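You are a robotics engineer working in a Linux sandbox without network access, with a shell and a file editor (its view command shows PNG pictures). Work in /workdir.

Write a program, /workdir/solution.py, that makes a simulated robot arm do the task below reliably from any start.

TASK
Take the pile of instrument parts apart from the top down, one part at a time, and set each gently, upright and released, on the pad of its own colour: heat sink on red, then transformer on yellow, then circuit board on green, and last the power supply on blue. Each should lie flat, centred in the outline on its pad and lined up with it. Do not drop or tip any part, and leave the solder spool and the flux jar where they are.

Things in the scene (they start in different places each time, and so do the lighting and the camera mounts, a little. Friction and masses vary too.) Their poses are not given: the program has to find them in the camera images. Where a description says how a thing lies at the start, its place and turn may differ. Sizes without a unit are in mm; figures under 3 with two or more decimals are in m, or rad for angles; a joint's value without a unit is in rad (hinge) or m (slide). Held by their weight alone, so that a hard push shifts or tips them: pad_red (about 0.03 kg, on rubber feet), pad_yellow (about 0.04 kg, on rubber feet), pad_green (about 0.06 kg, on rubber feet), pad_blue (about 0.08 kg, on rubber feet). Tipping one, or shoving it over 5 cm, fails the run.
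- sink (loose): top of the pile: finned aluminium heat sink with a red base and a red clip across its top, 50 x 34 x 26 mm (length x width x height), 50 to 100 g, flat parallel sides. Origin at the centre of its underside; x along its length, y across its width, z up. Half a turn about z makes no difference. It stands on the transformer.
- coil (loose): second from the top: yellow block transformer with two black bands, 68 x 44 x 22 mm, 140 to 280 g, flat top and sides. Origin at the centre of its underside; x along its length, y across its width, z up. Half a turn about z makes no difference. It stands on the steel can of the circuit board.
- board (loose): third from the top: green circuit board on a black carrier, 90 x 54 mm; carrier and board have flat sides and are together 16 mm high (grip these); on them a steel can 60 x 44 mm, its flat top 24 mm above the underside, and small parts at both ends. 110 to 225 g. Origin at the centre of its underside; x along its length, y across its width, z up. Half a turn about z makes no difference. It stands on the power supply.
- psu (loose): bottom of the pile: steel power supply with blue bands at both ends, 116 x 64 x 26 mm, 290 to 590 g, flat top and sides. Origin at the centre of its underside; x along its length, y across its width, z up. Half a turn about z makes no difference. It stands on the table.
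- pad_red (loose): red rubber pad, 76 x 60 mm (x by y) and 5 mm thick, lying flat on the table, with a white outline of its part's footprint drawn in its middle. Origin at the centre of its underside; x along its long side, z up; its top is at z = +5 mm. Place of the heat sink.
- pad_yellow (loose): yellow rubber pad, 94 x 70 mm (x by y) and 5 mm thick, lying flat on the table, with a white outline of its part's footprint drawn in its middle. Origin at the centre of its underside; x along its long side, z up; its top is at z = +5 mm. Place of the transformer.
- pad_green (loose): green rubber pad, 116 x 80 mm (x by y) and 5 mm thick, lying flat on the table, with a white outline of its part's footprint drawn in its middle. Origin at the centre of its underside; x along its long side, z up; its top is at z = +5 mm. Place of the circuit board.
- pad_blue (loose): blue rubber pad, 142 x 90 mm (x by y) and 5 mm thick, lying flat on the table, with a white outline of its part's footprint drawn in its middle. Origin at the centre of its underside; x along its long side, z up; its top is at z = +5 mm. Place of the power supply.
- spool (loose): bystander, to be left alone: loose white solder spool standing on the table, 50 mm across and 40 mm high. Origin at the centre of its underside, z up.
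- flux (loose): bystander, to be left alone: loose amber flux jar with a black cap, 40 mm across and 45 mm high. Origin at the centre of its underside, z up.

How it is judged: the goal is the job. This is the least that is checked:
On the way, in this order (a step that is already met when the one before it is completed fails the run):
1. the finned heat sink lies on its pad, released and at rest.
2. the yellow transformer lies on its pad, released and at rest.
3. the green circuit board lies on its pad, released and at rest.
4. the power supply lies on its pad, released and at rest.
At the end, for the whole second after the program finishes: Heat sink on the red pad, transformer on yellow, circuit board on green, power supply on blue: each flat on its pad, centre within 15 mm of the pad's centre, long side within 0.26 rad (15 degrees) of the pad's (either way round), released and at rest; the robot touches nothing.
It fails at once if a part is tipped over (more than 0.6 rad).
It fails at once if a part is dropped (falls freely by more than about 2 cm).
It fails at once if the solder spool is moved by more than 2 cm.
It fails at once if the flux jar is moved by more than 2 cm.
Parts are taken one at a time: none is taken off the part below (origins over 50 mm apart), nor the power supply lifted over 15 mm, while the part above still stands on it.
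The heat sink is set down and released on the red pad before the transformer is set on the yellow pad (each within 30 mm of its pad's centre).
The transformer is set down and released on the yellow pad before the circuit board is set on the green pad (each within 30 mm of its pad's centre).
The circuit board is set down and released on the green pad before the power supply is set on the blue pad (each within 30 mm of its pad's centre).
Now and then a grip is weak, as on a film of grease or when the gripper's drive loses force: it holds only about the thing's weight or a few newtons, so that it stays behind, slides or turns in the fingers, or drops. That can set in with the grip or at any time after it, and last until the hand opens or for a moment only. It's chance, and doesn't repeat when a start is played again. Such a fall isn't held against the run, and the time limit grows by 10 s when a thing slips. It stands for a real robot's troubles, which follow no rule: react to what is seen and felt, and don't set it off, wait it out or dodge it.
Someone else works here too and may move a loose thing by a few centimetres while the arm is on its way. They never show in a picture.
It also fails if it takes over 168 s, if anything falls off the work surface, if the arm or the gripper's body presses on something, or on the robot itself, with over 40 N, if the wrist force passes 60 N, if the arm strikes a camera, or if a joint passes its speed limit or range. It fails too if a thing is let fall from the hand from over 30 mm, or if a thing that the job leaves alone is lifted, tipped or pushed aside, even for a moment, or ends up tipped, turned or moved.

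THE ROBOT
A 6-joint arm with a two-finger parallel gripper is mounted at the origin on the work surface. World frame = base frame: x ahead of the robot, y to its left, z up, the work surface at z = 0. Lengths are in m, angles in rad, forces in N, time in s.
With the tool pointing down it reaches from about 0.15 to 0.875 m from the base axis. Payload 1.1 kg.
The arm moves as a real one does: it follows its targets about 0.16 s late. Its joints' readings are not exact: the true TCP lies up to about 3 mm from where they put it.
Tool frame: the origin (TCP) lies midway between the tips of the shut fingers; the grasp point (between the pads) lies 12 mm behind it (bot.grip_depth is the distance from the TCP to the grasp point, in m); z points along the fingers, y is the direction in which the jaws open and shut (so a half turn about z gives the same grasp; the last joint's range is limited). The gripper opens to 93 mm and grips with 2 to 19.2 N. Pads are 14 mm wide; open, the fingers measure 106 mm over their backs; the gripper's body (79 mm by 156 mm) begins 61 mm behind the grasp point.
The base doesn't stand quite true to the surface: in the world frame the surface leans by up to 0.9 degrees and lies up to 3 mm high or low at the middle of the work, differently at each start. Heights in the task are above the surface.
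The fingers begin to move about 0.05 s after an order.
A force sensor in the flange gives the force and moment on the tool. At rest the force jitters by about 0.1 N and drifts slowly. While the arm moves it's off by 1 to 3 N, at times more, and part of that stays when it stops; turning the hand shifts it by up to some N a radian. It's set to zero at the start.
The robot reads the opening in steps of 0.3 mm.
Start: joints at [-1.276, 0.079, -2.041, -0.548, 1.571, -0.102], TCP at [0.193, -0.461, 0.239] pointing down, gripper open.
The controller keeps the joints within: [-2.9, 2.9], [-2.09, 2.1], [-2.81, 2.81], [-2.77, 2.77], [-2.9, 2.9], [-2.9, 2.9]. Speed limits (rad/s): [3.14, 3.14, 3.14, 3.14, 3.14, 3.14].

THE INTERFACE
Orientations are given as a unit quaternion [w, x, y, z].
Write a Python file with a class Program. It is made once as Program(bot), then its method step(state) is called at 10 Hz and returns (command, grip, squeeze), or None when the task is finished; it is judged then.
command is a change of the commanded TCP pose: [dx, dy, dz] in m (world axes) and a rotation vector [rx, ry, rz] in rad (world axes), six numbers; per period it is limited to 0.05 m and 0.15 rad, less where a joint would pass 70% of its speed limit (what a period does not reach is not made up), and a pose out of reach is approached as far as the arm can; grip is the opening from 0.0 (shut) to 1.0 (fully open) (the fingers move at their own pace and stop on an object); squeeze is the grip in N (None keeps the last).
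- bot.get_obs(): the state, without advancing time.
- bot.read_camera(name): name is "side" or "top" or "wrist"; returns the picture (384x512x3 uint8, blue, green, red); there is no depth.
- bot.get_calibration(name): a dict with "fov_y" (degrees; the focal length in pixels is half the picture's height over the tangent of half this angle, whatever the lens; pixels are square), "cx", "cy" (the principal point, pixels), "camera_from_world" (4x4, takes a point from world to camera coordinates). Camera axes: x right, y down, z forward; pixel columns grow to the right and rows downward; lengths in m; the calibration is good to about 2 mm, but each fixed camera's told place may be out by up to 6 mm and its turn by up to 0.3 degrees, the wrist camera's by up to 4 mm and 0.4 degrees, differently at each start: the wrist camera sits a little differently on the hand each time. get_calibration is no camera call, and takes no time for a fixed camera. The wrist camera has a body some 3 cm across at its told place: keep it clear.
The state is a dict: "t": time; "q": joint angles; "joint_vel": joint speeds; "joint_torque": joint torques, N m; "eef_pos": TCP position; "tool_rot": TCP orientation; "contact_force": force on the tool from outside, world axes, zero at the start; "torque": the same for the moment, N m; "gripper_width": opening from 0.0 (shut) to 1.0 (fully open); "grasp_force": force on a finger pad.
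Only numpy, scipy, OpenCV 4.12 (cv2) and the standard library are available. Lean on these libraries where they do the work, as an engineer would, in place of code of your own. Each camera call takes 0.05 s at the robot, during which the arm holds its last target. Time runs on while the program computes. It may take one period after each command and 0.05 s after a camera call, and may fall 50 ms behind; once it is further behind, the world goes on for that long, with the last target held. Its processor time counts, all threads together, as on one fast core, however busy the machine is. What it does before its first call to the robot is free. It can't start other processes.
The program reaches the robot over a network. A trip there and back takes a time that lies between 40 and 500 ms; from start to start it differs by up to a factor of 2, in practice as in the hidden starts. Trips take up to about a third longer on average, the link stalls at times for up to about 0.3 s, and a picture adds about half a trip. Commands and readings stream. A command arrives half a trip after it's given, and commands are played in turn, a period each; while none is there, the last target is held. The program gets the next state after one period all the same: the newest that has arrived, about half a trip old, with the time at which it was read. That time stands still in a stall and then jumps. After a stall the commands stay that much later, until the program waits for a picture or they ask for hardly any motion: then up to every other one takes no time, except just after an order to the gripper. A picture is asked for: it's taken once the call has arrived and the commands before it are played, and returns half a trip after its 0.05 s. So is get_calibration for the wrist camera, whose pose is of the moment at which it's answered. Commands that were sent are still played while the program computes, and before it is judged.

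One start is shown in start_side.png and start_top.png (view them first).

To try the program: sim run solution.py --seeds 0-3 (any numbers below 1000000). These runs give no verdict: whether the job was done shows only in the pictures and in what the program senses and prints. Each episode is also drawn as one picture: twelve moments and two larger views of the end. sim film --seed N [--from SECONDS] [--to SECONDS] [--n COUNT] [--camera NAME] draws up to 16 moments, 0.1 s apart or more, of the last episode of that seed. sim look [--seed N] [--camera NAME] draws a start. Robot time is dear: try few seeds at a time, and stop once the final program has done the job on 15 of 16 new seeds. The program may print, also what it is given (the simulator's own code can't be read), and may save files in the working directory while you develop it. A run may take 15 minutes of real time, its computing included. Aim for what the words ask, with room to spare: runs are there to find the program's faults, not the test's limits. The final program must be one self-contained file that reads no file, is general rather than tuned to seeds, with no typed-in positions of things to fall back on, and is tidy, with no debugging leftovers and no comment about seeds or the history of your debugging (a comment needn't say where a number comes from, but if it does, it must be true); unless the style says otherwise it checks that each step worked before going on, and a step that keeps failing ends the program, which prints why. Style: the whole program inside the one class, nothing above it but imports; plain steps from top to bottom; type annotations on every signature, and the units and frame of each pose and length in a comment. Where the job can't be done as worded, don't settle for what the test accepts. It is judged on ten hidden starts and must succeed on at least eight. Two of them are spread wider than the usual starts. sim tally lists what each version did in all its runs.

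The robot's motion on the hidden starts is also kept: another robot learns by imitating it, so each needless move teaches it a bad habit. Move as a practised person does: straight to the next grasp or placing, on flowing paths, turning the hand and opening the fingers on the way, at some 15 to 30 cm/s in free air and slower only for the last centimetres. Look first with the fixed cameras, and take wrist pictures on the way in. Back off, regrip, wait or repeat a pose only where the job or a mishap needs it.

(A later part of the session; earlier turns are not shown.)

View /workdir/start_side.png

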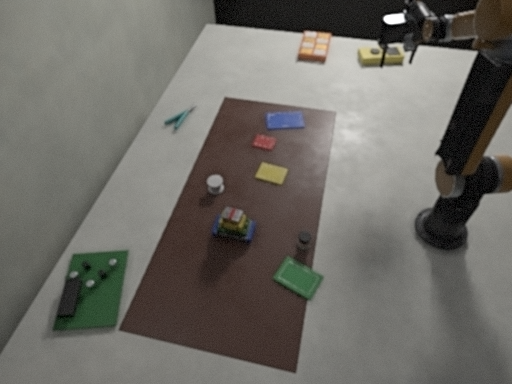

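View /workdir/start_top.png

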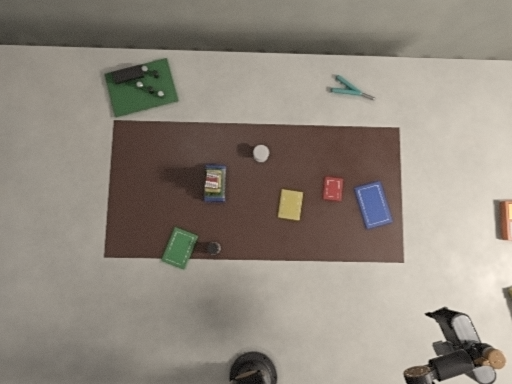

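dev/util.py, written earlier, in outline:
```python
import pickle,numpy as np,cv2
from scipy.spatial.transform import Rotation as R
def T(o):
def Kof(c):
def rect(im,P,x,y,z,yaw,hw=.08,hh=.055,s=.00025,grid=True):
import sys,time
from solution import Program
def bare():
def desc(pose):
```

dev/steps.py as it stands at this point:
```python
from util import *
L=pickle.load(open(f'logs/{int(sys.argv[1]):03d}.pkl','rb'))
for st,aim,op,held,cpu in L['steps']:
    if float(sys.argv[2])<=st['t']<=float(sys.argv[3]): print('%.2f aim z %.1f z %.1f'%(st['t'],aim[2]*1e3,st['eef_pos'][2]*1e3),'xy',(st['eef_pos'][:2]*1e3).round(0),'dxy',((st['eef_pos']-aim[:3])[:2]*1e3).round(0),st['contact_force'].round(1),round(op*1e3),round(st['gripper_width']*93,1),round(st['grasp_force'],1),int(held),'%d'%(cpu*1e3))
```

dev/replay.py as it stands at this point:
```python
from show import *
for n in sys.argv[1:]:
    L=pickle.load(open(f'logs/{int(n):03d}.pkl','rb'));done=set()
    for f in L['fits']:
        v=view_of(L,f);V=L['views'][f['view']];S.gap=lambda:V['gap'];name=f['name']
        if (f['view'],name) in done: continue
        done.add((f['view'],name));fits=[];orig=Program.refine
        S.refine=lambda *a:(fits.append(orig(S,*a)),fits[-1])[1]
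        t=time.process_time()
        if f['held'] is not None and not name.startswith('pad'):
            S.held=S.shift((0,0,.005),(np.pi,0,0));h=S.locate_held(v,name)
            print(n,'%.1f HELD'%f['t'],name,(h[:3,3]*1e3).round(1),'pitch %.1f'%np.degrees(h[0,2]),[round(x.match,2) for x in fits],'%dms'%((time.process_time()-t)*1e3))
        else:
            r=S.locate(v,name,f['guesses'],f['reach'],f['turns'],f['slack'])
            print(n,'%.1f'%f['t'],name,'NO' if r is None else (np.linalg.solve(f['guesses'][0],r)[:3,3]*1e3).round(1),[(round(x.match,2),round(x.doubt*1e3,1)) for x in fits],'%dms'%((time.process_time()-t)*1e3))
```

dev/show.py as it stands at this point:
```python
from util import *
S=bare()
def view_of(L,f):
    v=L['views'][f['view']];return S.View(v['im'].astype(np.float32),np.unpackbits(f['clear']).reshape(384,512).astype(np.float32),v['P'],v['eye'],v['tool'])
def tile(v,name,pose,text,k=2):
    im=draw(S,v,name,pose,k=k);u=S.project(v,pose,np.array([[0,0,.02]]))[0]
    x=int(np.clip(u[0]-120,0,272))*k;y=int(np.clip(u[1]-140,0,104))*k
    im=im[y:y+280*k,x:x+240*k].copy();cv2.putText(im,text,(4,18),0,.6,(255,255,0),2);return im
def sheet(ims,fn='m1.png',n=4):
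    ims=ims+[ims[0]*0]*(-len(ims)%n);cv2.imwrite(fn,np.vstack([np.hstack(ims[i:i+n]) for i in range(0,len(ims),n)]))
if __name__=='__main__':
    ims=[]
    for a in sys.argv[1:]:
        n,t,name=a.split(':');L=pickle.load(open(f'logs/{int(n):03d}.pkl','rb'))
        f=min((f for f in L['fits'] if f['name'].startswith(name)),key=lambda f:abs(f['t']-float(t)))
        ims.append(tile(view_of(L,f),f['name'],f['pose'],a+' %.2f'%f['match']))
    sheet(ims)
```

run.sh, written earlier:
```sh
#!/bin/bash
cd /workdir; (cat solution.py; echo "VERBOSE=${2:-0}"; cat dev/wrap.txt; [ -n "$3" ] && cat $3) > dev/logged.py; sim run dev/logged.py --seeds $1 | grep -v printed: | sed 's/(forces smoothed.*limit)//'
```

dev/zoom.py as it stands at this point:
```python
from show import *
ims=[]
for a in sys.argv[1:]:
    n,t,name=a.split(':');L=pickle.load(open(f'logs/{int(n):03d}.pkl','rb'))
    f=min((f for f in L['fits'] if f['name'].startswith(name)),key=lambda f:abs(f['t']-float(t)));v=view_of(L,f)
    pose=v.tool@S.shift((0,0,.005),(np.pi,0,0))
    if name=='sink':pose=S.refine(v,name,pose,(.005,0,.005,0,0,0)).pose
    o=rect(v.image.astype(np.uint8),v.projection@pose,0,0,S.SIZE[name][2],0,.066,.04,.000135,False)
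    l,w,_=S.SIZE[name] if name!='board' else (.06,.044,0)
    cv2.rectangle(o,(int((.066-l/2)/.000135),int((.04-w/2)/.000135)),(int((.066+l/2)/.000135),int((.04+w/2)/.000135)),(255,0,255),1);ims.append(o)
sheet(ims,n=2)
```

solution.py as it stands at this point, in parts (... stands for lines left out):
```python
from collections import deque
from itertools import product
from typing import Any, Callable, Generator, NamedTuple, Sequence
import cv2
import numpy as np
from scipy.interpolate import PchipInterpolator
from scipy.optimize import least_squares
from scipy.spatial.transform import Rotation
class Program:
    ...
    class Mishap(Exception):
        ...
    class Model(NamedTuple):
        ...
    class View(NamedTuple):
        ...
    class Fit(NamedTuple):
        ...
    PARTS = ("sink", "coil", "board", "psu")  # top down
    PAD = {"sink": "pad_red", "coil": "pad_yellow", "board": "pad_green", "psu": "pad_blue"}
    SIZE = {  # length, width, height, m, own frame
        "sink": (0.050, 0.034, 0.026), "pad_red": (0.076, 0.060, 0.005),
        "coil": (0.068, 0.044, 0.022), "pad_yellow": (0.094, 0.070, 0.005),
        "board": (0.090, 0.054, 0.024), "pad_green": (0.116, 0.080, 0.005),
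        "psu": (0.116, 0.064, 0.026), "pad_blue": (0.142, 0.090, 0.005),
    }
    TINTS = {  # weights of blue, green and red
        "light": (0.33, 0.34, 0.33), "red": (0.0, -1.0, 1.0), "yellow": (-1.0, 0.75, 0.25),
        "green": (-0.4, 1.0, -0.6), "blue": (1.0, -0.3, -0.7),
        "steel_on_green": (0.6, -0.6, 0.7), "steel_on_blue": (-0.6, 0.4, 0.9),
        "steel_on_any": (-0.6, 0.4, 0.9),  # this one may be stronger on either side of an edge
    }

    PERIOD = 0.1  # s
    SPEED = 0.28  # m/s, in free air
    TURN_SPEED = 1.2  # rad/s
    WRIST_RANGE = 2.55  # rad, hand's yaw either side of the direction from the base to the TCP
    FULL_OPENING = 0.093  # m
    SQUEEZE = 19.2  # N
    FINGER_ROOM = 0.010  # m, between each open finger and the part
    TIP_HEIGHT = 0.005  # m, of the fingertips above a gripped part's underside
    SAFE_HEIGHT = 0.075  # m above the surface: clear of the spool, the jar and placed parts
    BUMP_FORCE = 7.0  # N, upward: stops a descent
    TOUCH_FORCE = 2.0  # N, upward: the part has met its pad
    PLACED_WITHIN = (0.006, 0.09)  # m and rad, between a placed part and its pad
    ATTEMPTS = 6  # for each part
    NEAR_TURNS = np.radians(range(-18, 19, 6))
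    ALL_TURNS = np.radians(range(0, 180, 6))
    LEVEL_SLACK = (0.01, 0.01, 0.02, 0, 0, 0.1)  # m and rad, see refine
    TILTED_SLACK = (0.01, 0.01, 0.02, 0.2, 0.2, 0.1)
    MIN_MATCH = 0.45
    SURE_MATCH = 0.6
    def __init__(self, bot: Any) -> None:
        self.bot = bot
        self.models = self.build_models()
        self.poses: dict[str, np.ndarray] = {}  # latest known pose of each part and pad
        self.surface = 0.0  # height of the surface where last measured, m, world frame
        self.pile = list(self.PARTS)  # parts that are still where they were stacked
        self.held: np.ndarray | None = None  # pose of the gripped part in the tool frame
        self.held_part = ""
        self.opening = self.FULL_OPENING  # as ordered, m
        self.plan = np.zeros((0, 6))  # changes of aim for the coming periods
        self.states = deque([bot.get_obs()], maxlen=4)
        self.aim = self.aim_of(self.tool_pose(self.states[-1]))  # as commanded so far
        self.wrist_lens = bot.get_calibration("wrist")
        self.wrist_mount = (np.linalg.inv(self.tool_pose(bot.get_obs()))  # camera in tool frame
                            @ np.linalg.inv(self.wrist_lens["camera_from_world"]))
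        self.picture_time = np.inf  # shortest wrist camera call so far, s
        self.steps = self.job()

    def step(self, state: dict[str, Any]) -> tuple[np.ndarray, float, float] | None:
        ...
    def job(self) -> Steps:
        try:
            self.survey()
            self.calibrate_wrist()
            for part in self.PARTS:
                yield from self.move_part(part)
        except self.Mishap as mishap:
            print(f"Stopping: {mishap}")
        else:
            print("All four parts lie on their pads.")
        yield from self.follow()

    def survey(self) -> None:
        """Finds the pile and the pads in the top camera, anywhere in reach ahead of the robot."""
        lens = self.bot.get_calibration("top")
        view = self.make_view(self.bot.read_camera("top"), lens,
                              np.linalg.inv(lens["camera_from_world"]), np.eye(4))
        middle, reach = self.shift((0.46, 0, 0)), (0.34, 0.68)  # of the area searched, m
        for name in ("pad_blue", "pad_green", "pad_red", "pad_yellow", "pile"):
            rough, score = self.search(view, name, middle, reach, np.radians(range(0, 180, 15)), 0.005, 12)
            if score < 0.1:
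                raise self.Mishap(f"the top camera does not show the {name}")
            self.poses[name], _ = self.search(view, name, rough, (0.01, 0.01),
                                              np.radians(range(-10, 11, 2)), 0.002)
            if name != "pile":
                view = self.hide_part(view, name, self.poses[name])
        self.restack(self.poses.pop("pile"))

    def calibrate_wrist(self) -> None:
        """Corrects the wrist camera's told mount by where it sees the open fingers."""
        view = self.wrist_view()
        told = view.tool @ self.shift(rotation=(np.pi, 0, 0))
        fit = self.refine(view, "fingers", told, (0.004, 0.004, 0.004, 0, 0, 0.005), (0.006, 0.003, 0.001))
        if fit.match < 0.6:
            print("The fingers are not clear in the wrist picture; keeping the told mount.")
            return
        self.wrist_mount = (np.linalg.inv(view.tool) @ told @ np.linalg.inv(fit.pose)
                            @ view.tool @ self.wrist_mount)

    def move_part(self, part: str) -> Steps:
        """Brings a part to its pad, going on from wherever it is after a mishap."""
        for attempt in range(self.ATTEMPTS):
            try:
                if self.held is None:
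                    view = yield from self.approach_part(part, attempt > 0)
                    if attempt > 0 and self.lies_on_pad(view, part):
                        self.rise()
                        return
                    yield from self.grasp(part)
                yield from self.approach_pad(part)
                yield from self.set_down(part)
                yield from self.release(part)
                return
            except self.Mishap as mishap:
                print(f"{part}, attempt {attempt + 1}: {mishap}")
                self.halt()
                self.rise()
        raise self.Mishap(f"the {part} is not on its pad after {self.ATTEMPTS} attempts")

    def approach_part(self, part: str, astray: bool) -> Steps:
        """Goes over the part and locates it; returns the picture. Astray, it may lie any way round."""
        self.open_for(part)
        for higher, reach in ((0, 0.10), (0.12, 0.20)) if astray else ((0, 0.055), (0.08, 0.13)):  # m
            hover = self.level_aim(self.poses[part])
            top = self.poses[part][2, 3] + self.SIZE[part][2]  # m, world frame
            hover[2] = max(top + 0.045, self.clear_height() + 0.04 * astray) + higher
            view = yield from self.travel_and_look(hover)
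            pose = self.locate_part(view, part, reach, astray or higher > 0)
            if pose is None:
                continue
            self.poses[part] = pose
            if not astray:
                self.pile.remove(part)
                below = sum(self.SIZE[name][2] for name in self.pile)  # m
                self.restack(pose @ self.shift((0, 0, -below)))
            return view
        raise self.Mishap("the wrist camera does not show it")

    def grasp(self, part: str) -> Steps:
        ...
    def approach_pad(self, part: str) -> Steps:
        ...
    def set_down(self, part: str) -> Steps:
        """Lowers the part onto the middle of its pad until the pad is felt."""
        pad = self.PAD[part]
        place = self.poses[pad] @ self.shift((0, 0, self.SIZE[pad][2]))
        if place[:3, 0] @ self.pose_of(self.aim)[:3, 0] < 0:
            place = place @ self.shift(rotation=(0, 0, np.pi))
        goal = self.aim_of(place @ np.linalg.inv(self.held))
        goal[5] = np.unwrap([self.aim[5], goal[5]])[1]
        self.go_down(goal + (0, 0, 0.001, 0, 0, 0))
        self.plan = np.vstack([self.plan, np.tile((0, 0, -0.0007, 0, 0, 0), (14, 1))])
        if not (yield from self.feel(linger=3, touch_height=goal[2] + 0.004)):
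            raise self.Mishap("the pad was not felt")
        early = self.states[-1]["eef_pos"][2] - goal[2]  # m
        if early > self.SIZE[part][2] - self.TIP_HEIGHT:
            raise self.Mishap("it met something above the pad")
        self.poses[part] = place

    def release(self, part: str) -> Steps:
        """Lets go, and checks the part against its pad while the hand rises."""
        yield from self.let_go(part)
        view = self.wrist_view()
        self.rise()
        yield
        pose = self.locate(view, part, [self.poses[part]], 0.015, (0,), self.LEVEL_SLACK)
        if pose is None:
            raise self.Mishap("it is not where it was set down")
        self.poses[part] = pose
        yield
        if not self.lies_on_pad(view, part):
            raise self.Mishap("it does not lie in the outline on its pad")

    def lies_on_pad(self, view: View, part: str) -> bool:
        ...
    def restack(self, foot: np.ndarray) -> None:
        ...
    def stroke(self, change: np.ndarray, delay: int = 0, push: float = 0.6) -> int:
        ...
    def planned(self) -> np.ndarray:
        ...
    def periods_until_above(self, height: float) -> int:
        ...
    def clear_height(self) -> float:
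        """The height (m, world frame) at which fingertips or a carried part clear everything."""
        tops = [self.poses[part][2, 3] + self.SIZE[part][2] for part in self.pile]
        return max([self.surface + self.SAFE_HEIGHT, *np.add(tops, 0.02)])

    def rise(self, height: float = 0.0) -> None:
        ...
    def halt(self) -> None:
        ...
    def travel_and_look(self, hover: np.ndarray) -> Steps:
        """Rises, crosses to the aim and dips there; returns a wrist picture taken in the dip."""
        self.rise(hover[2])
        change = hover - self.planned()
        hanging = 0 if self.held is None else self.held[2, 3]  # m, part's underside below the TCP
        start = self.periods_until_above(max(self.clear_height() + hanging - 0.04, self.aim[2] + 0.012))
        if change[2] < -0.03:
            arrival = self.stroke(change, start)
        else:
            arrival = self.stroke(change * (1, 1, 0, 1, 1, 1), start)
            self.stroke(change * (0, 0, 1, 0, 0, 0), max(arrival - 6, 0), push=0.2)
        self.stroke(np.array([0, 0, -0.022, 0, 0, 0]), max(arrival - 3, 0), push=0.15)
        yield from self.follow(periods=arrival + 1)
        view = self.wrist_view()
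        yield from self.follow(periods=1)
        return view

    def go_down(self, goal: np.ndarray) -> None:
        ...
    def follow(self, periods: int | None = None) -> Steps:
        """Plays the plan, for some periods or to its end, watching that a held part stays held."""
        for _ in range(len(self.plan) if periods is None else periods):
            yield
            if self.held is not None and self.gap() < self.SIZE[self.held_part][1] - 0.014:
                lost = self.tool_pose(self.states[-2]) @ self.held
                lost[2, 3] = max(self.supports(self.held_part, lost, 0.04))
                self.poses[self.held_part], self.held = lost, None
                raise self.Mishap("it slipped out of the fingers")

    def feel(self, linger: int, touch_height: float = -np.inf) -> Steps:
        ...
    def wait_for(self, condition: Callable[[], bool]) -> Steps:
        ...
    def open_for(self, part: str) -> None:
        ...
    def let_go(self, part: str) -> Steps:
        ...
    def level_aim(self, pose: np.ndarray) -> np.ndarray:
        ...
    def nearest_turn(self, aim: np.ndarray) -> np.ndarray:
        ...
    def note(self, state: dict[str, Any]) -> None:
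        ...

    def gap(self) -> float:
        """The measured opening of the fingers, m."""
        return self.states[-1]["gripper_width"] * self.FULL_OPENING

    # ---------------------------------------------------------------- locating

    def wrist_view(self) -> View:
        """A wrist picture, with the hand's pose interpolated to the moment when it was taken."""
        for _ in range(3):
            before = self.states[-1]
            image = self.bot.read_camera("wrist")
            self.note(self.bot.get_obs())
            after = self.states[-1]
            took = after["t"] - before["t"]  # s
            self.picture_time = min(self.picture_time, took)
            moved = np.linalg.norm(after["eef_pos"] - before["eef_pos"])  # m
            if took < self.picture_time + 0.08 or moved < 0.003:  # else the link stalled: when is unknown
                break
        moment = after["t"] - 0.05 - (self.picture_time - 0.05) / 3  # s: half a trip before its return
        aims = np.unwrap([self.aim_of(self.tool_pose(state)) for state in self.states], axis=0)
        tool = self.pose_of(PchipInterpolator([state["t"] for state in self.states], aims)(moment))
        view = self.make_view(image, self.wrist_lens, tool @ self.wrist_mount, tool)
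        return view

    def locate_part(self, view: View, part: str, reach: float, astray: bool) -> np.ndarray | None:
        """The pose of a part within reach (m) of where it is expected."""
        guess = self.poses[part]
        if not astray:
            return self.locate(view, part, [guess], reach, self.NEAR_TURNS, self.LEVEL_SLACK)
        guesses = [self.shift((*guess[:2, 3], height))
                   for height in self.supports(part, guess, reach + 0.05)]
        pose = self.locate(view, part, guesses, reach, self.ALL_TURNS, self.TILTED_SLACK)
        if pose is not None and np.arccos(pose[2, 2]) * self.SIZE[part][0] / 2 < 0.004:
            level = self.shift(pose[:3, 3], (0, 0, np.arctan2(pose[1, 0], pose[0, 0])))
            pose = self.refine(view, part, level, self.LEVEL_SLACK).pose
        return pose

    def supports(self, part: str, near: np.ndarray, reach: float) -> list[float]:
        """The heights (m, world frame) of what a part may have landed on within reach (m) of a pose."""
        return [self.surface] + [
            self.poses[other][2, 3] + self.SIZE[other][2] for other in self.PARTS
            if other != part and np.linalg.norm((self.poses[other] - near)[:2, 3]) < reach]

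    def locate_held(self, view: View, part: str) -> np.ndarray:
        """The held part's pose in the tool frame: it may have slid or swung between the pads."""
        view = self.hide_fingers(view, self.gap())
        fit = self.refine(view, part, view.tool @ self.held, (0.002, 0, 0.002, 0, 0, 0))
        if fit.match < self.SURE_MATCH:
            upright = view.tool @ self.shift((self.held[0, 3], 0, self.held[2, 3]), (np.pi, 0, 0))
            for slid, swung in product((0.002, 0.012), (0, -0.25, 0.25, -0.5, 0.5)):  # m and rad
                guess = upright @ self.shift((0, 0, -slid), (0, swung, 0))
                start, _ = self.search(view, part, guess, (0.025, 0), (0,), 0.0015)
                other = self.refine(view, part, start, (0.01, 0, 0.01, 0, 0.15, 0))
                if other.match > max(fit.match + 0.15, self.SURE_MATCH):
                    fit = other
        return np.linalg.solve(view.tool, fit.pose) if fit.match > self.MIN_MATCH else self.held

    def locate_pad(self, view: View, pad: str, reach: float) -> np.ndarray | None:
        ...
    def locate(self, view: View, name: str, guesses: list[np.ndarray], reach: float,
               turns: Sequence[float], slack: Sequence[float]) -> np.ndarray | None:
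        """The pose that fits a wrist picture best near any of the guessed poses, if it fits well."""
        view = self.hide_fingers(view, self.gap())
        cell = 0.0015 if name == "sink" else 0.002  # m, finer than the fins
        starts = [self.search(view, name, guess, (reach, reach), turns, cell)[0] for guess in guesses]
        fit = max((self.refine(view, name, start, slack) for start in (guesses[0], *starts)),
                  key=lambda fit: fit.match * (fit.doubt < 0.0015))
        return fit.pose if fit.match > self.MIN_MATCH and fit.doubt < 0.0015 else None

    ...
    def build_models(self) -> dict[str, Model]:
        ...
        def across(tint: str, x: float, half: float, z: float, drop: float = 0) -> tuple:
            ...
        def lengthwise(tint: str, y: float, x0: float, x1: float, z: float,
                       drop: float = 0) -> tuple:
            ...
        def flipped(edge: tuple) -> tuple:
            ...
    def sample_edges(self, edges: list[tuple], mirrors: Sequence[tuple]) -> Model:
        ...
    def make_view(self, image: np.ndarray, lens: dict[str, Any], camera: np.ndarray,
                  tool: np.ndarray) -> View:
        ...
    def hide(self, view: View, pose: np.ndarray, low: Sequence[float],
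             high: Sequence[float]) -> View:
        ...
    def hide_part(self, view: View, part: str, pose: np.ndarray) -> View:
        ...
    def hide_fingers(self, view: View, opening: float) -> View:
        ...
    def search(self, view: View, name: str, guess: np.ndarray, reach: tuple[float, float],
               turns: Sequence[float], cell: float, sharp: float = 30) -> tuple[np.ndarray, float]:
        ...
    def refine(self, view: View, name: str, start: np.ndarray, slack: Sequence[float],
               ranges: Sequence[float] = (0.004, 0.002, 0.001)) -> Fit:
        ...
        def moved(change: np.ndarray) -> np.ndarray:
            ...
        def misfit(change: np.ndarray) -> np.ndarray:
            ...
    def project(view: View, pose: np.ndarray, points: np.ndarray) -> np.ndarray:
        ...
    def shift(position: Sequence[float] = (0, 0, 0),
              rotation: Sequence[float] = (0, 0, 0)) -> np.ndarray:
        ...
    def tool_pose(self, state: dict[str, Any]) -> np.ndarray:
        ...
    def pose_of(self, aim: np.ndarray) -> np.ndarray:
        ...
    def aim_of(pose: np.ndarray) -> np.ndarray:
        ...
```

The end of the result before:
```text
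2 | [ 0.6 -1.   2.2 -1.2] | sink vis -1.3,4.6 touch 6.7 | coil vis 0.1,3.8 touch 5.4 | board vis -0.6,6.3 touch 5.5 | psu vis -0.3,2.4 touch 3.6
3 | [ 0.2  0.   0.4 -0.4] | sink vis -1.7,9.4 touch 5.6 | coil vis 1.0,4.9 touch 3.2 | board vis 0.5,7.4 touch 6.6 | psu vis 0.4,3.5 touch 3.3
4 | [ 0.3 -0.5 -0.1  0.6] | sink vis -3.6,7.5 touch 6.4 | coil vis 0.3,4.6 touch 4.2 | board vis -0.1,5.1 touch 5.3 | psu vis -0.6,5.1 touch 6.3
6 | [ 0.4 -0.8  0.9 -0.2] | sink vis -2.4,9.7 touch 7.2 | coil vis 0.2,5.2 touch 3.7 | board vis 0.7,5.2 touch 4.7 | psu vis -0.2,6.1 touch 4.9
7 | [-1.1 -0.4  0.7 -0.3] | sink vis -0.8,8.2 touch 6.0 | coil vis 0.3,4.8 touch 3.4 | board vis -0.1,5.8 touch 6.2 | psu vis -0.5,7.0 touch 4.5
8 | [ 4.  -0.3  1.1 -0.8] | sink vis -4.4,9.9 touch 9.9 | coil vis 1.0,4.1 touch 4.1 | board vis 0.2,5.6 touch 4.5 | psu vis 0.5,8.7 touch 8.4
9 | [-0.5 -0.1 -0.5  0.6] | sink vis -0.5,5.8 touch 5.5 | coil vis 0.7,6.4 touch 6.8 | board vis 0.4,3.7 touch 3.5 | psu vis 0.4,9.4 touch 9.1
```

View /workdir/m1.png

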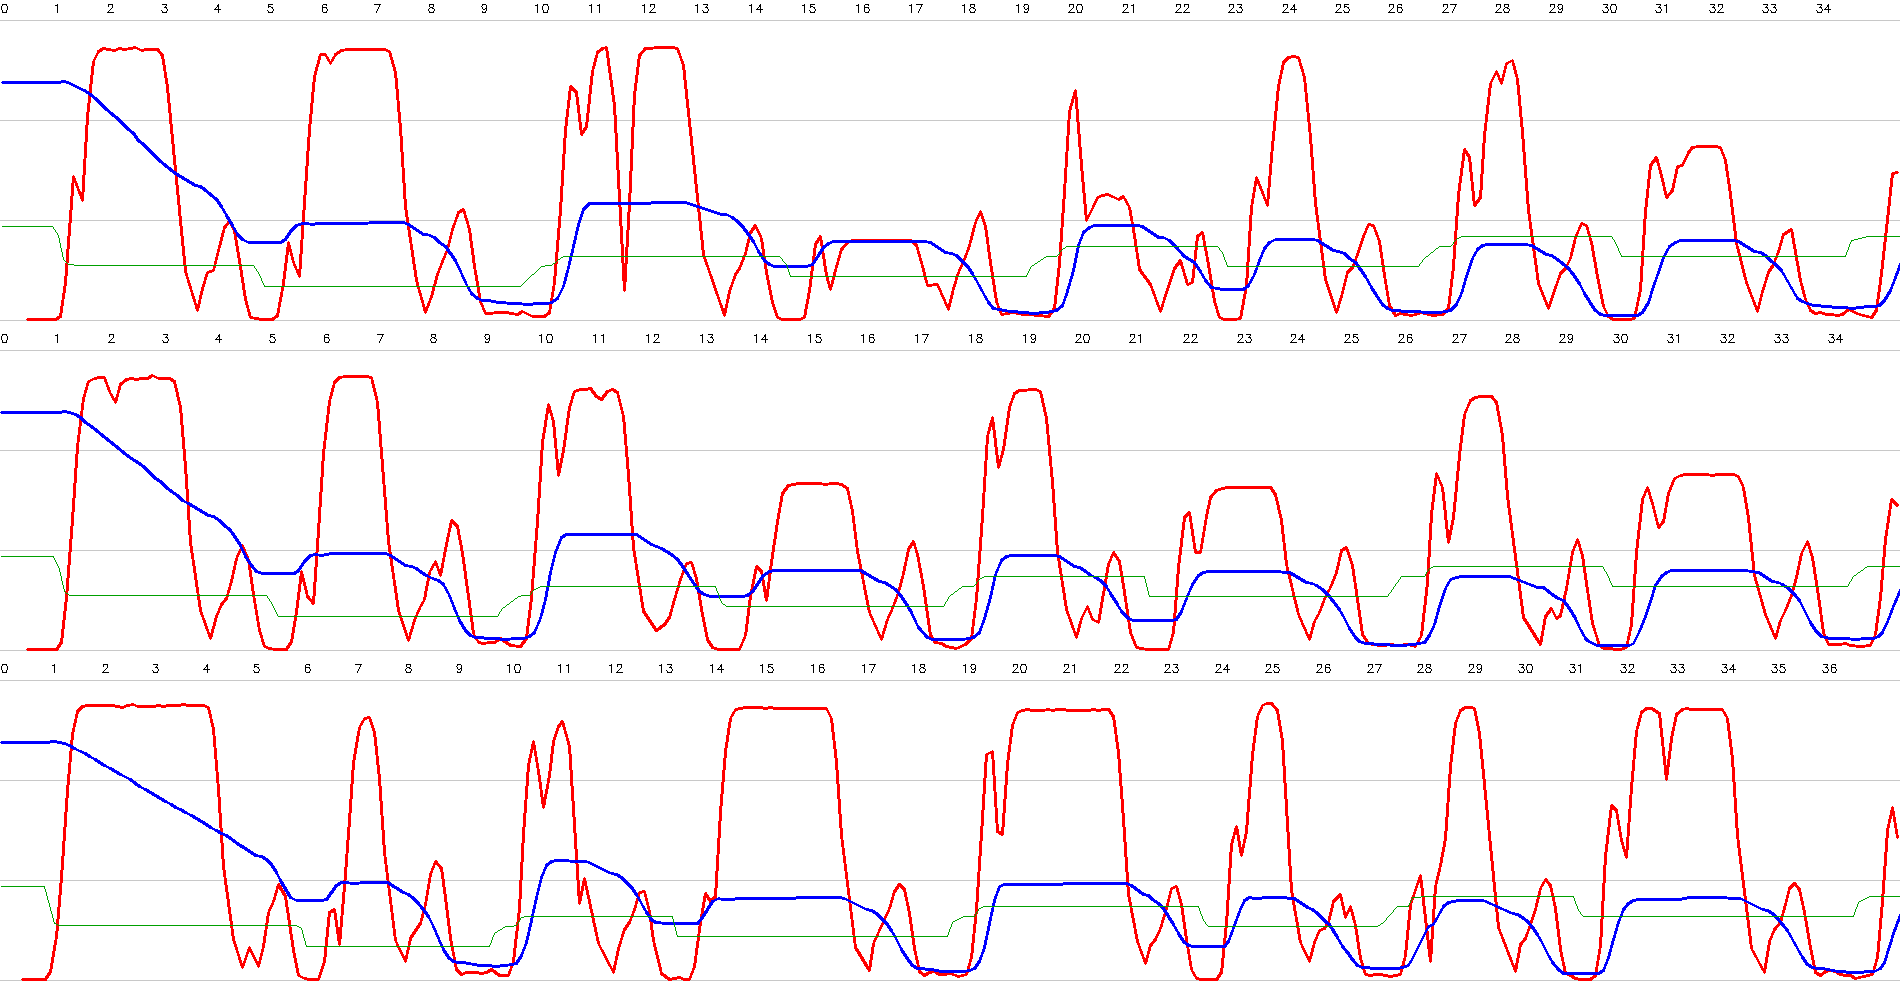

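```bash
cd /workdir; cat > dev/grips.py <<'E'
from util import *
for n in sys.argv[1:]:
    L=pickle.load(open(f'logs/{int(n):03d}.pkl','rb'))
    w=[(round(s[0]['t'],1),round(s[0]['grasp_force'],1),round(s[0]['gripper_width']*93)) for s in L['steps'] if s[3] and s[0]['grasp_force']<18]
    if w: print(n,len(w),w[:6],w[-1])
E
python3 dev/grips.py $(seq 0 9); python3 dev/steps.py 9 28.6 31.5
python3 - <<'E'
s=open('/workdir/solution.py').read()
def rep(a,b):
    global s
    assert s.count(a)==1,(s.count(a),a)
    s=s.replace(a,b)
rep("self.go_down(goal + (0, 0, 0.001, 0, 0, 0))","self.go_down(goal)")
rep("np.tile((0, 0, -0.0007, 0, 0, 0), (14, 1))","np.tile((0, 0, -0.0008, 0, 0, 0), (14, 1))")
rep("""        view = self.wrist_view()
        yield from self.follow(periods=1)
""","""        view = self.wrist_view()
        miss = self.aim_of(self.tool_pose(self.states[-1])) - self.aim
        miss[2:] = 0, 0, 0, np.angle(np.exp(1j * miss[5]))
        if np.linalg.norm(miss[:2]) > 0.004 or abs(miss[5]) > 0.03:  # commands were cut short
            self.aim = self.aim + miss
        yield from self.follow(periods=1)
""")
open('/workdir/solution.py','w').write(s)
E
cat > dev/drop.txt <<'E'
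Logged = Program
class Program(Logged):
    def step(s, st):
        r = super().step(st)
        if r is None: return None
        if not hasattr(s, 'n'):
            s.n = {}; s.force = 0; s.rng = np.random.default_rng(int(abs(s.poses['psu'][0,3])*1e6) % 1000); s.when = {p: int(s.rng.choice(WHEN)) for p in s.PARTS}; print(s.when)
        if s.held is not None:
            p = s.held_part; s.n[p] = s.n.get(p, 0) + 1
            if s.n[p] == s.when[p]:
                s.force = 4 if s.when[p] < 3 else 2; print('%.1f FORCED DROP' % st['t'], p, st['eef_pos'].round(3))
        if s.force:
            s.force -= 1
            return r[0], (s.SIZE[s.held_part][1] + .002) / .093, r[2]
        return r
WHEN = [1, 4, 7, 10, 13, 16, 19, 23, 27]
E
dev/run.sh 11-12 0 dev/drop.txt
```

```text
5 35 [(7.1, 9.0, 34), (7.2, 8.8, 34), (7.3, 8.8, 34), (7.4, 8.8, 34), (7.5, 8.8, 34), (7.6, 8.8, 34)] (16.2, 13.5, 44)
7 1 [(13.4, 12.7, 44)] (13.4, 12.7, 44)
28.61 aim z 53.6 z 62.7 xy [429.  61.] dxy [0. 0.] [-0.9 -1.5 -0.4] 84 83.9 0.0 0 58
28.71 aim z 51.4 z 62.3 xy [429.  61.] dxy [-0.  1.] [-0.9 -1.7  0.3] 84 83.9 0.0 0 0
28.81 aim z 47.5 z 58.9 xy [429.  61.] dxy [-1.  1.] [-1.1 -2.6  0.2] 84 83.9 0.0 0 0
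28.91 aim z 39.4 z 54.8 xy [428.  61.] dxy [-1.  1.] [-1.8 -2.6 -0.6] 84 83.9 0.0 0 0
29.00 aim z 28.2 z 51.9 xy [429.  61.] dxy [-1.  1.] [-1.1 -2.3  0.1] 84 83.9 0.0 0 0
29.08 aim z 17.0 z 49.1 xy [429.  60.] dxy [-1.  1.] [-0.9 -1.8  0.2] 84 83.9 0.0 0 0
29.20 aim z 8.9 z 41.9 xy [429.  60.] dxy [-1.  0.] [-1.4 -1.8 -0.3] 84 83.9 0.0 0 0
29.31 aim z 5.2 z 31.4 xy [429.  60.] dxy [-0.  0.] [-1.6 -2.6 -0.8] 84 83.9 0.0 0 0
29.39 aim z 4.8 z 22.2 xy [429.  59.] dxy [-1. -0.] [-0.6 -1.8  0.3] 84 83.9 0.0 0 0
29.50 aim z 4.8 z 12.0 xy [429.  59.] dxy [-1. -0.] [-1.6 -2.3 -0.6] 84 83.9 0.0 0 0
29.54 aim z 4.8 z 9.2 xy [429.  59.] dxy [-1. -0.] [-1.6 -2.9 -0.5] 84 83.9 0.0 0 0
29.71 aim z 4.8 z 4.8 xy [429.  59.] dxy [-0. -0.] [-1.3 -2.3  0.1] 0 83.9 0.0 0 0
29.81 aim z 4.8 z 4.8 xy [430.  59.] dxy [ 0. -0.] [-1.6 -1.9  0.1] 0 83.9 0.0 0 0
29.91 aim z 4.8 z 4.9 xy [430.  59.] dxy [ 0. -0.] [-1.4 -2.  -0.1] 0 75.8 0.0 0 0
30.01 aim z 5.6 z 4.8 xy [430.  59.] dxy [0. 0.] [-2.3 -2.1  1.7] 0 63.9 19.2 1 1
30.11 aim z 12.0 z 4.8 xy [430.  59.] dxy [-0. -0.] [-2.  -2.2  1.6] 0 63.9 19.2 1 0
30.21 aim z 25.5 z 4.8 xy [430.  59.] dxy [-0. -0.] [-2.2 -2.4  1.6] 0 63.9 19.2 1 0
30.31 aim z 42.3 z 4.8 xy [430.  59.] dxy [-0. -0.] [-0.8 -2.1 -2. ] 0 63.9 19.2 1 0
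30.38 aim z 59.1 z 6.6 xy [429.  59.] dxy [-1. -0.] [-0.8 -2.4 -5.2] 0 63.9 19.2 1 0
30.51 aim z 72.5 z 18.7 xy [429.  59.] dxy [-2. -4.] [-1.7 -1.9 -4.6] 0 63.9 19.2 1 0
30.61 aim z 78.9 z 33.8 xy [430.  59.] dxy [ -5. -14.] [-0.3 -2.5 -4.1] 0 63.9 19.2 1 0
30.70 aim z 79.8 z 48.7 xy [430.  59.] dxy [ -9. -28.] [-1.3 -2.7 -4.9] 0 63.9 19.2 1 0
30.81 aim z 79.8 z 64.3 xy [430.  62.] dxy [-14. -42.] [-1.2 -2.7 -2.8] 0 63.9 19.2 1 0
30.91 aim z 79.8 z 74.0 xy [433.  69.] dxy [-16. -52.] [-0.7 -2.8 -3.3] 0 63.9 19.2 1 0
31.00 aim z 79.8 z 77.8 xy [436.  80.] dxy [-18. -58.] [-1.4 -2.2 -2.4] 0 63.9 19.2 1 0
31.10 aim z 79.8 z 79.5 xy [441.  94.] dxy [-19. -60.] [ 0.4 -1.7 -2.7] 0 63.9 19.2 1 0
31.21 aim z 79.8 z 79.7 xy [446. 112.] dxy [-18. -59.] [-0.8 -0.1 -4.1] 0 63.9 19.2 1 0
31.31 aim z 79.8 z 79.6 xy [451. 129.] dxy [-18. -59.] [-0.8 -0.2 -5.1] 0 63.9 19.2 1 0
31.41 aim z 79.8 z 79.6 xy [456. 146.] dxy [-18. -59.] [-1.9  0.2 -3.6] 0 63.9 19.2 1 0
seed 11: ran (54.83 s, 1.08 s of it while the program computed)
  peaks : {'wrist_N': 7.51, 'joint_speed': 0.41}
    {'sink': 4, 'coil': 16, 'board': 1, 'psu': 4}
    6.2 FORCED DROP sink [0.467 0.231 0.075]
    sink, attempt 1: it slipped out of the fingers
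    8.1 placed? sink False [-80.3 209.8  64.8] yaw 36.5
    14.2 placed? sink True [1.1 0.5 4.4] yaw 0.1
    19.4 FORCED DROP coil [0.488 0.075 0.074]
    coil, attempt 1: it slipped out of the fingers
      21.7 coil       ok m0.88 d0.89  delta [-23.9  -2.3  -0.8] yaw 1.4 pitch 1.0
    21.7 placed? coil False [-16.9  72.5  -5.2] yaw -14.0
    26.8 placed? coil True [0.5 0.9 4. ] yaw -0.2
    30.4 FORCED DROP board [0.468 0.238 0.024]
    board, attempt 1: it slipped out of the fingers
    32.5 placed? board False [ 71.6 655.9  19.8] yaw 27.9
    40.1 placed? board True [ 2.3 -1.8  5.1] yaw 0.4
    45.2 FORCED DROP psu [ 0.469  0.237 -0.001]
    psu, attempt 1: it slipped out of the fingers
    47.2 placed? psu False [175.  -21.8  -6.3] yaw -5.6
    52.9 placed? psu True [-1.9 -0.7  5. ] yaw -0.1
    All four parts lie on their pads.
    /workdir/logs/011.pkl
seed 12: ran (49.64 s, 0.59 s of it while the program computed)
  peaks : {'wrist_N': 8.26, 'joint_speed': 0.47}
    {'sink': 16, 'coil': 23, 'board': 19, 'psu': 10}
    6.9 FORCED DROP sink [ 0.504 -0.114  0.097]
    sink, attempt 1: it slipped out of the fingers
      8.9 sink       ok m0.96 d1.03  delta [-20.   -1.    2.4] yaw 124.4 pitch -1.8
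    8.9 placed? sink False [  80.  -115.7    0.2] yaw -40.7
    15.0 placed? sink True [-2.4 -0.2  4.3] yaw -0.2
    21.2 FORCED DROP coil [0.457 0.287 0.079]
      21.5 HELD coil [ 1.6  0.  13. ] pitch -1.2 m 0.30 best 0.83
    coil, attempt 1: it slipped out of the fingers
      22.6 coil       ok m0.75 d0.84  delta [-16.8 -12.4  -1.4] yaw 175.3 pitch 2.1
    22.6 placed? coil False [-9.1 -8.2  2.7] yaw 1.0
    27.1 placed? coil True [0.5 1.4 4.3] yaw 0.2
    32.9 FORCED DROP board [0.602 0.178 0.08 ]
    board, attempt 1: it slipped out of the fingers
    34.4 placed? board True [-0.4 -5.7  4.5] yaw 3.3
    38.9 FORCED DROP psu [0.474 0.085 0.07 ]
    psu, attempt 1: it slipped out of the fingers
    41.1 placed? psu False [ 160.9 -142.2   -1.1] yaw -84.9
    47.7 placed? psu True [-2.  -0.7  5.2] yaw -0.3
    All four parts lie on their pads.
    /workdir/logs/010.pkl
seed 11 drawn, picture: /workdir/pics/film_29_11.png
seed 12 drawn, picture: /workdir/pics/film_29_12.png
2 run
```

```bash
cd /workdir; python3 - <<'E'
s=open('solution.py').read()
def rep(a,b):
    global s
    assert s.count(a)==1,(s.count(a),a)
    s=s.replace(a,b)
def between(a,b,new):
    global s
    i=s.index(a);j=s.index(b,i);s=s[:i]+new+s[j:]
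rep("""                yield from self.move_part(part)
""","""                yield from self.move_part(part)
            for part in self.PARTS:
                if part in self.knocked:
                    yield from self.move_part(part, astray=True)
""")
rep("""            self.survey()
            self.calibrate_wrist()
""","""            self.calibrate_wrist()
            self.survey()
""")
rep('self.bot.read_camera("top"), lens','self.take_picture("top")[0], lens')
between("    def move_part","                    yield from self.grasp",'''    def move_part(self, part: str, astray: bool = False) -> Steps:
        """Brings a part to its pad. Astray, as after a mishap, it may lie anywhere near, any way round."""
        for attempt in range(self.ATTEMPTS):
            try:
                if self.held is None:
                    view = yield from self.approach_part(part, astray)
                    if astray and self.lies_on_pad(view, part):
                        self.rise()
                        return
''')
rep("""                self.halt()
""","""                astray = True
                self.halt()
""")
rep('"""Goes over the part and locates it; returns the picture. Astray, it may lie any way round."""','"""Goes over the part and locates it, from higher up if need be; returns the picture."""')
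rep("""            if not astray:
                self.pile.remove""","""            if part in self.pile:
                self.pile.remove""")
rep("np.add(tops, 0.02)","np.add(tops, 0.03)")
between("        hanging = 0 if self.held","        self.stroke(np.array([0, 0, -0.022","""        leave = self.clear_height() - 0.04  # m, world frame: TCP height at which the crossing starts
        if self.held is not None:  # should the part stay behind, the fingers must not sweep it off
            leave = max(leave + self.held[2, 3], self.aim[2] + 0.02)
        arrival = self.stroke(hover - self.planned(), self.periods_until_above(leave))
""")
rep("        change = hover - self.planned()\n","")
between("                lost[2, 3] = max(","                raise self.Mishap(\"it slipped",'''                lost[2, 3] = self.support_heights(self.held_part, lost, 0.04).max()
                self.knocked.update(other for other in self.neighbours(self.held_part, lost, 0.12)
                                    if other not in self.pile)
                self.poses[self.held_part], self.held = lost, None
''')
between("    def supports(","    def locate_held",'''    def neighbours(self, part: str, pose: np.ndarray, reach: float) -> list[str]:
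        """The other parts within reach (m) of a pose."""
        return [other for other in self.PARTS if other != part
                and np.linalg.norm((self.poses[other] - pose)[:2, 3]) < reach]

    def support_heights(self, part: str, pose: np.ndarray, reach: float) -> np.ndarray:
        """The heights (m, world frame) of what a part may have landed on within reach (m) of a pose."""
        return np.array([self.surface, *map(self.top_of, self.neighbours(part, pose, reach))])

    def top_of(self, part: str) -> float:
        """The height of a part's top, m, world frame."""
        return self.poses[part][2, 3] + self.SIZE[part][2]

''')
rep("self.supports(part, guess","self.support_heights(part, guess")
rep("""            top = self.poses[part][2, 3] + self.SIZE[part][2]  # m, world frame
            hover[2] = max(top + 0.045,""","""            hover[2] = max(self.top_of(part) + 0.045,""")
between("        tops = [self.poses","\n    def rise","        return max([self.surface + self.SAFE_HEIGHT, *(self.top_of(part) + 0.03 for part in self.pile)])\n")
rep("""        self.held: np.ndarray""","""        self.knocked: set[str] = set()  # placed parts that a falling one may have hit
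        self.held: np.ndarray""")
between("    def wrist_view","        aims = np.unwrap",'''    def take_picture(self, camera: str) -> tuple[np.ndarray, float]:
        """A picture and the time (s) at which it was taken."""
        for _ in range(3):
            before = self.states[-1]
            image = self.bot.read_camera(camera)
            self.note(self.bot.get_obs())
            after = self.states[-1]
            took = after["t"] - before["t"]  # s: the exposure and one and a half trips over the link
            self.picture_time = min(self.picture_time, took)
            stalled = took > self.picture_time + 0.08
            if not stalled or np.linalg.norm(after["eef_pos"] - before["eef_pos"]) < 0.003:
                break
        return image, after["t"] - self.EXPOSURE - (self.picture_time - self.EXPOSURE) / 3

    def wrist_view(self) -> View:
        """A wrist picture, with the hand's pose interpolated to the moment when it was taken."""
        image, moment = self.take_picture("wrist")
''')
rep("""        view = self.make_view(image, self.wrist_lens, tool @ self.wrist_mount, tool)
        return view
""","""        return self.make_view(image, self.wrist_lens, tool @ self.wrist_mount, tool)
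""")
rep("    SPEED = 0.28","    EXPOSURE = 0.05  # s\n    SPEED = 0.28")
rep("shortest wrist camera call","shortest camera call")
rep("(0.006, 0.09)","(0.005, 0.06)")
rep("self.ALL_TURNS, self.TILTED_SLACK)","self.ALL_TURNS, self.TILTED_SLACK, self.SURE_MATCH)")
rep("turns: Sequence[float], slack: Sequence[float]) -> np.ndarray | None:","turns: Sequence[float], slack: Sequence[float],\n               least: float = MIN_MATCH) -> np.ndarray | None:")
rep("fit.match > self.MIN_MATCH and fit.doubt","fit.match > least and fit.doubt")
open('solution.py','w').write(s)
s=open('dev/wrap.txt').read()
s=s.replace("def locate(s, view, name, guesses, reach, turns, slack):","def locate(s, view, name, guesses, reach, turns, slack, *a):").replace("super().locate(view, name, guesses, reach, turns, slack)","super().locate(view, name, guesses, reach, turns, slack, *a)")
open('dev/wrap.txt','w').write(s)
E
cat > dev/swing.txt <<'E'
Logged = Program
class Program(Logged):
    def grasp(s, part):
        if not hasattr(s, 'seen'): s.seen = set()
        if part not in s.seen:
            s.seen.add(part); s.poses[part] = s.poses[part] @ s.shift((dict(sink=.012, coil=-.014, board=.016, psu=-.012)[part], 0, 0)); s.n = 0
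        yield from super().grasp(part)
    def step(s, st):
        r = super().step(st)
        if r is None: return None
        if s.held is not None:
            s.n += 1
            if 8 <= s.n < 8 + dict(sink=6, coil=3, board=3, psu=2)[s.held_part]: return r[0], r[1], dict(sink=2., coil=2., board=2., psu=4.)[s.held_part]
        return r
E
dev/run.sh 13-14 1 dev/swing.txt
```

```text
seed 13: ran (44.32 s, 0.64 s of it while the program computed)
  peaks : {'wrist_N': 9.89, 'joint_speed': 0.42}; upsets: ['pad_red was moved 32 mm at 5.3 s']
      2.8 sink       ok m0.83 d0.33  delta [-3.7 -4.8 -2.6] yaw 1.7 pitch 0.0
      6.6 HELD sink [-12.6  -0.    6.8] pitch -2.1 m 0.48 best 0.94
      6.6 pad_red    ok m0.99 d0.22  delta [-21.5 -26.4  -1.4] yaw -0.5 pitch 0.0
      8.8 sink       ok m0.95 d0.30  delta [ 1.9 -0.4 -0.7] yaw 0.5 pitch 0.0
      8.9 pad_red    ok m0.96 d0.21  delta [-0.4  0.1 -0.2] yaw -0.2 pitch 0.0
    8.9 placed? sink True [ 2.4 -0.5  4.5] yaw 0.7
      11.2 coil       ok m0.94 d0.23  delta [1.9 0.1 0.8] yaw -0.8 pitch 0.0
      16.7 HELD coil [ 5.3  0.  15.7] pitch 21.6 m 0.34 best 0.82
      16.7 pad_yellow ok m1.00 d0.25  delta [-6.6  0.2  0.2] yaw -5.2 pitch 0.0
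      19.0 coil       ok m0.88 d0.11  delta [-0.5  0.9 -1.5] yaw -0.0 pitch 0.0
      19.1 pad_yellow ok m1.00 d0.08  delta [-0.5 -0.5 -0.7] yaw 0.1 pitch 0.0
    19.1 placed? coil True [0.  1.4 4.2] yaw -0.2
      23.1 board      ok m1.00 d0.24  delta [ 2.6 -0.5  1.1] yaw 4.2 pitch 0.0
      26.4 HELD board [ 0. -0.  5.] pitch 0.0 m 0.05 best 0.57
      26.4 pad_green  ok m0.96 d0.22  delta [-3.5 -0.6 -1.4] yaw 0.7 pitch 0.0
    board, attempt 1: it met something above the pad
      27.9 HELD board [-5.6  0.  16.3] pitch -34.1 m 0.17 best 0.89
      27.9 pad_green  ok m0.92 d0.13  delta [0.2 0.3 0.9] yaw -0.1 pitch 0.0
      30.8 board      ok m0.96 d0.51  delta [-0.5 -0.4 -3.5] yaw -0.2 pitch 0.0
      30.9 pad_green  ok m0.72 d0.34  delta [-3.4  0.3 -2.7] yaw 0.2 pitch 0.0
    30.9 placed? board True [ 2.8 -0.7  4.2] yaw -0.4
      32.6 psu        ok m0.98 d0.12  delta [-3.6  1.  -2.7] yaw -5.4 pitch 0.0
      38.5 HELD psu [ 9.5 -0.   8. ] pitch -0.7 m 0.19 best 0.75
      38.5 pad_blue   ok m0.93 d0.42  delta [4.6 4.8 3. ] yaw -0.2 pitch -0.0
    psu, attempt 1: it met something above the pad
      40.0 HELD psu [ 3.9 -0.  15.2] pitch 23.0 m 0.13 best 0.90
      40.0 pad_blue   ok m1.00 d0.28  delta [-0.1  0.2  0.3] yaw 0.1 pitch -0.0
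      42.4 psu        ok m0.78 d0.11  delta [ 0.5  1.2 -2.2] yaw 0.0 pitch 0.0
      42.5 pad_blue   ok m1.00 d0.28  delta [ 0.   0.3 -1.7] yaw -0.1 pitch -0.0
    42.5 placed? psu True [-0.5 -1.5  4.5] yaw -0.1
    All four parts lie on their pads.
    /workdir/logs/013.pkl
seed 14: ran (42.76 s, 0.55 s of it while the program computed)
  peaks : {'wrist_N': 22.28, 'joint_speed': 0.45}
      4.1 sink       ok m0.93 d0.34  delta [-3.3 -8.5 -1.4] yaw -6.5 pitch 0.0
      8.4 HELD sink [ 5.4  0.  22. ] pitch 14.9 m 0.07 best 0.93
      8.4 pad_red    ok m0.99 d0.20  delta [-1.1  1.3 -4.5] yaw -0.0 pitch -0.0
      11.1 sink       ok m0.89 d0.11  delta [ 0.2  0.9 -2. ] yaw 0.2 pitch 0.0
      11.1 pad_red    ok m1.00 d0.09  delta [-0.6  1.1 -1.2] yaw 0.1 pitch -0.0
    11.1 placed? sink True [ 0.4 -2.   4.2] yaw -0.1
      13.6 coil       ok m0.85 d0.23  delta [ 3.8  0.9 -1.5] yaw -3.1 pitch 0.0
      17.8 HELD coil [-3.   0.  19.2] pitch -28.3 m 0.32 best 0.78
      17.8 pad_yellow ok m1.00 d0.12  delta [ 2.2 -1.   1.6] yaw -0.3 pitch 0.0
      20.3 coil       ok m0.77 d0.57  delta [ 0.6 -0.3 -3.8] yaw -1.5 pitch 0.0
      20.3 pad_yellow ok m0.77 d0.33  delta [-2.7 -0.4 -1.5] yaw -0.2 pitch 0.0
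    20.3 placed? coil True [3.2 0.1 2.7] yaw -1.3
      22.9 board      ok m1.00 d0.24  delta [-4.3  1.2  1. ] yaw 5.3 pitch 0.0
      26.8 HELD board [ 0. -0.  5.] pitch 0.0 m 0.06 best 0.51
      26.8 pad_green  ok m1.00 d0.22  delta [-3.3  0.8 -0.3] yaw -0.1 pitch -0.0
    board, attempt 1: it met something above the pad
      28.0 HELD board [-7.1  0.  11.5] pitch -27.4 m 0.29 best 0.75
      28.0 pad_green  ok m1.00 d0.13  delta [ 0.8  0.3 -1.6] yaw -0.0 pitch -0.0
      31.1 board      ok m0.92 d0.48  delta [-2.2 -0.5 -0.2] yaw -0.3 pitch -0.0
      31.2 pad_green  ok m0.87 d0.22  delta [-1.7  0.3  0.1] yaw 0.2 pitch -0.0
    31.2 placed? board True [-0.5 -0.8  4.7] yaw -0.4
      33.6 psu        ok m0.94 d0.10  delta [-0.1 -0.5 -0.8] yaw 5.3 pitch 0.0
      38.1 HELD psu [ 2.2 -0.  12.2] pitch 29.8 m 0.09 best 0.83
      38.1 pad_blue   ok m1.00 d0.18  delta [ 2.1 -2.5  2. ] yaw -0.5 pitch 0.0
      40.8 psu        ok m0.89 d0.14  delta [ 0.2 -0.7 -1. ] yaw 0.1 pitch 0.0
      40.9 pad_blue   ok m1.00 d0.39  delta [-0.4 -0.4  0. ] yaw 0.3 pitch 0.0
    40.9 placed? psu True [ 0.6 -0.3  4. ] yaw -0.3
    All four parts lie on their pads.
    /workdir/logs/012.pkl
seed 13 drawn, picture: /workdir/pics/film_31_13.png
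seed 14 drawn, picture: /workdir/pics/film_31_14.png
2 run
```

```bash
cd /workdir; sed -i 's/product((0.002, 0.012), (0, -0.25, 0.25, -0.5, 0.5))/product((0.002, 0.012), np.linspace(-0.8, 0.8, 9))/' solution.py; python3 dev/replay.py 12 13 | sed 's/np.float64//g' | grep HELD; python3 dev/show.py 13:26.4:board 13:38.5:psu 12:26.8:board 12:38.1:psu; sim film --seed 13 --from 26 --to 31.5 --n 8 --camera side
```

View /workdir/m1.png

```text
12 8.4 HELD sink [ 6.1  0.  21.7] pitch 13.7 [(0.07), (0.06), (0.04), (0.3), (0.86), (0.93), (0.92), (0.92), (0.93), (0.93), (0.05), (0.14), (0.35), (0.68), (0.93), (0.93), (0.92), (0.93), (0.88)] 318ms
12 17.8 HELD coil [-4.9  0.  17.9] pitch -36.0 [(0.32), (0.76), (0.64), (0.53), (0.4), (0.35), (0.19), (0.18), (0.18), (0.2), (0.67), (0.94), (0.72), (0.54), (0.32), (0.32), (0.29), (0.23), (0.17)] 213ms
12 26.8 HELD board [0. 0. 5.] pitch 0.0 [(0.06), (0.21), (0.21), (0.21), (0.29), (0.23), (0.5), (0.49), (0.53), (0.53), (0.24), (0.24), (0.27), (0.29), (0.25), (0.38), (0.51), (0.53), (0.3)] 250ms
12 28.0 HELD board [-5.9  0.  10.4] pitch -28.0 [(0.29), (0.39), (0.74), (0.74), (0.47), (0.51), (0.25), (0.29), (0.39), (0.3), (0.53), (0.75), (0.75), (0.5), (0.14), (0.25), (0.41), (0.39), (0.3)] 226ms
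12 38.1 HELD psu [ 2.2 -0.  11.8] pitch 30.5 [(0.09), (0.05), (0.04), (0.06), (0.36), (0.49), (0.49), (0.82), (0.8), (0.85), (0.07), (0.03), (0.13), (0.41), (0.39), (0.47), (0.75), (0.6), (0.52)] 366ms
13 6.6 HELD sink [-12.7   0.    6.8] pitch -1.9 [(0.48), (0.17), (0.39), (0.47), (0.93), (0.94), (0.89), (0.94), (0.57), (0.45), (0.51), (0.36), (0.35), (0.38), (0.94), (0.9), (0.94), (0.56), (0.34)] 262ms
13 16.7 HELD coil [ 5.3  0.  15.7] pitch 21.7 [(0.34), (0.53), (0.57), (0.23), (0.19), (0.6), (0.82), (0.82), (0.92), (0.91), (0.57), (0.27), (0.36), (0.43), (0.57), (0.82), (0.82), (0.92), (0.53)] 277ms
13 26.4 HELD board [0. 0. 5.] pitch 0.0 [(0.05), (0.14), (0.17), (0.18), (0.26), (0.39), (0.37), (0.5), (0.49), (0.32), (0.32), (0.2), (0.21), (0.23), (0.3), (0.28), (0.35), (0.49), (0.32)] 232ms
13 27.9 HELD board [-5.6  0.  16.2] pitch -34.1 [(0.17), (0.69), (0.88), (0.91), (0.6), (0.32), (0.19), (0.42), (0.38), (0.2), (0.69), (0.86), (0.69), (0.17), (0.32), (0.3), (0.14), (0.17), (0.46)] 243ms
13 38.5 HELD psu [-1.6 -0.  13.1] pitch 39.1 [(0.19), (0.01), (0.05), (0.36), (0.3), (0.63), (0.65), (0.63), (0.52), (0.92), (0.01), (0.05), (0.35), (0.3), (0.32), (0.62), (0.65), (0.94), (0.92)] 359ms
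13 40.0 HELD psu [ 4.  -0.  15.2] pitch 22.9 [(0.09), (0.05), (0.05), (0.36), (0.11), (0.62), (0.54), (0.59), (0.88), (0.62), (0.04), (0.06), (0.35), (0.4), (0.57), (0.82), (0.88), (0.88), (0.4)] 323ms
picture: /workdir/pics/part_0_13.png
```

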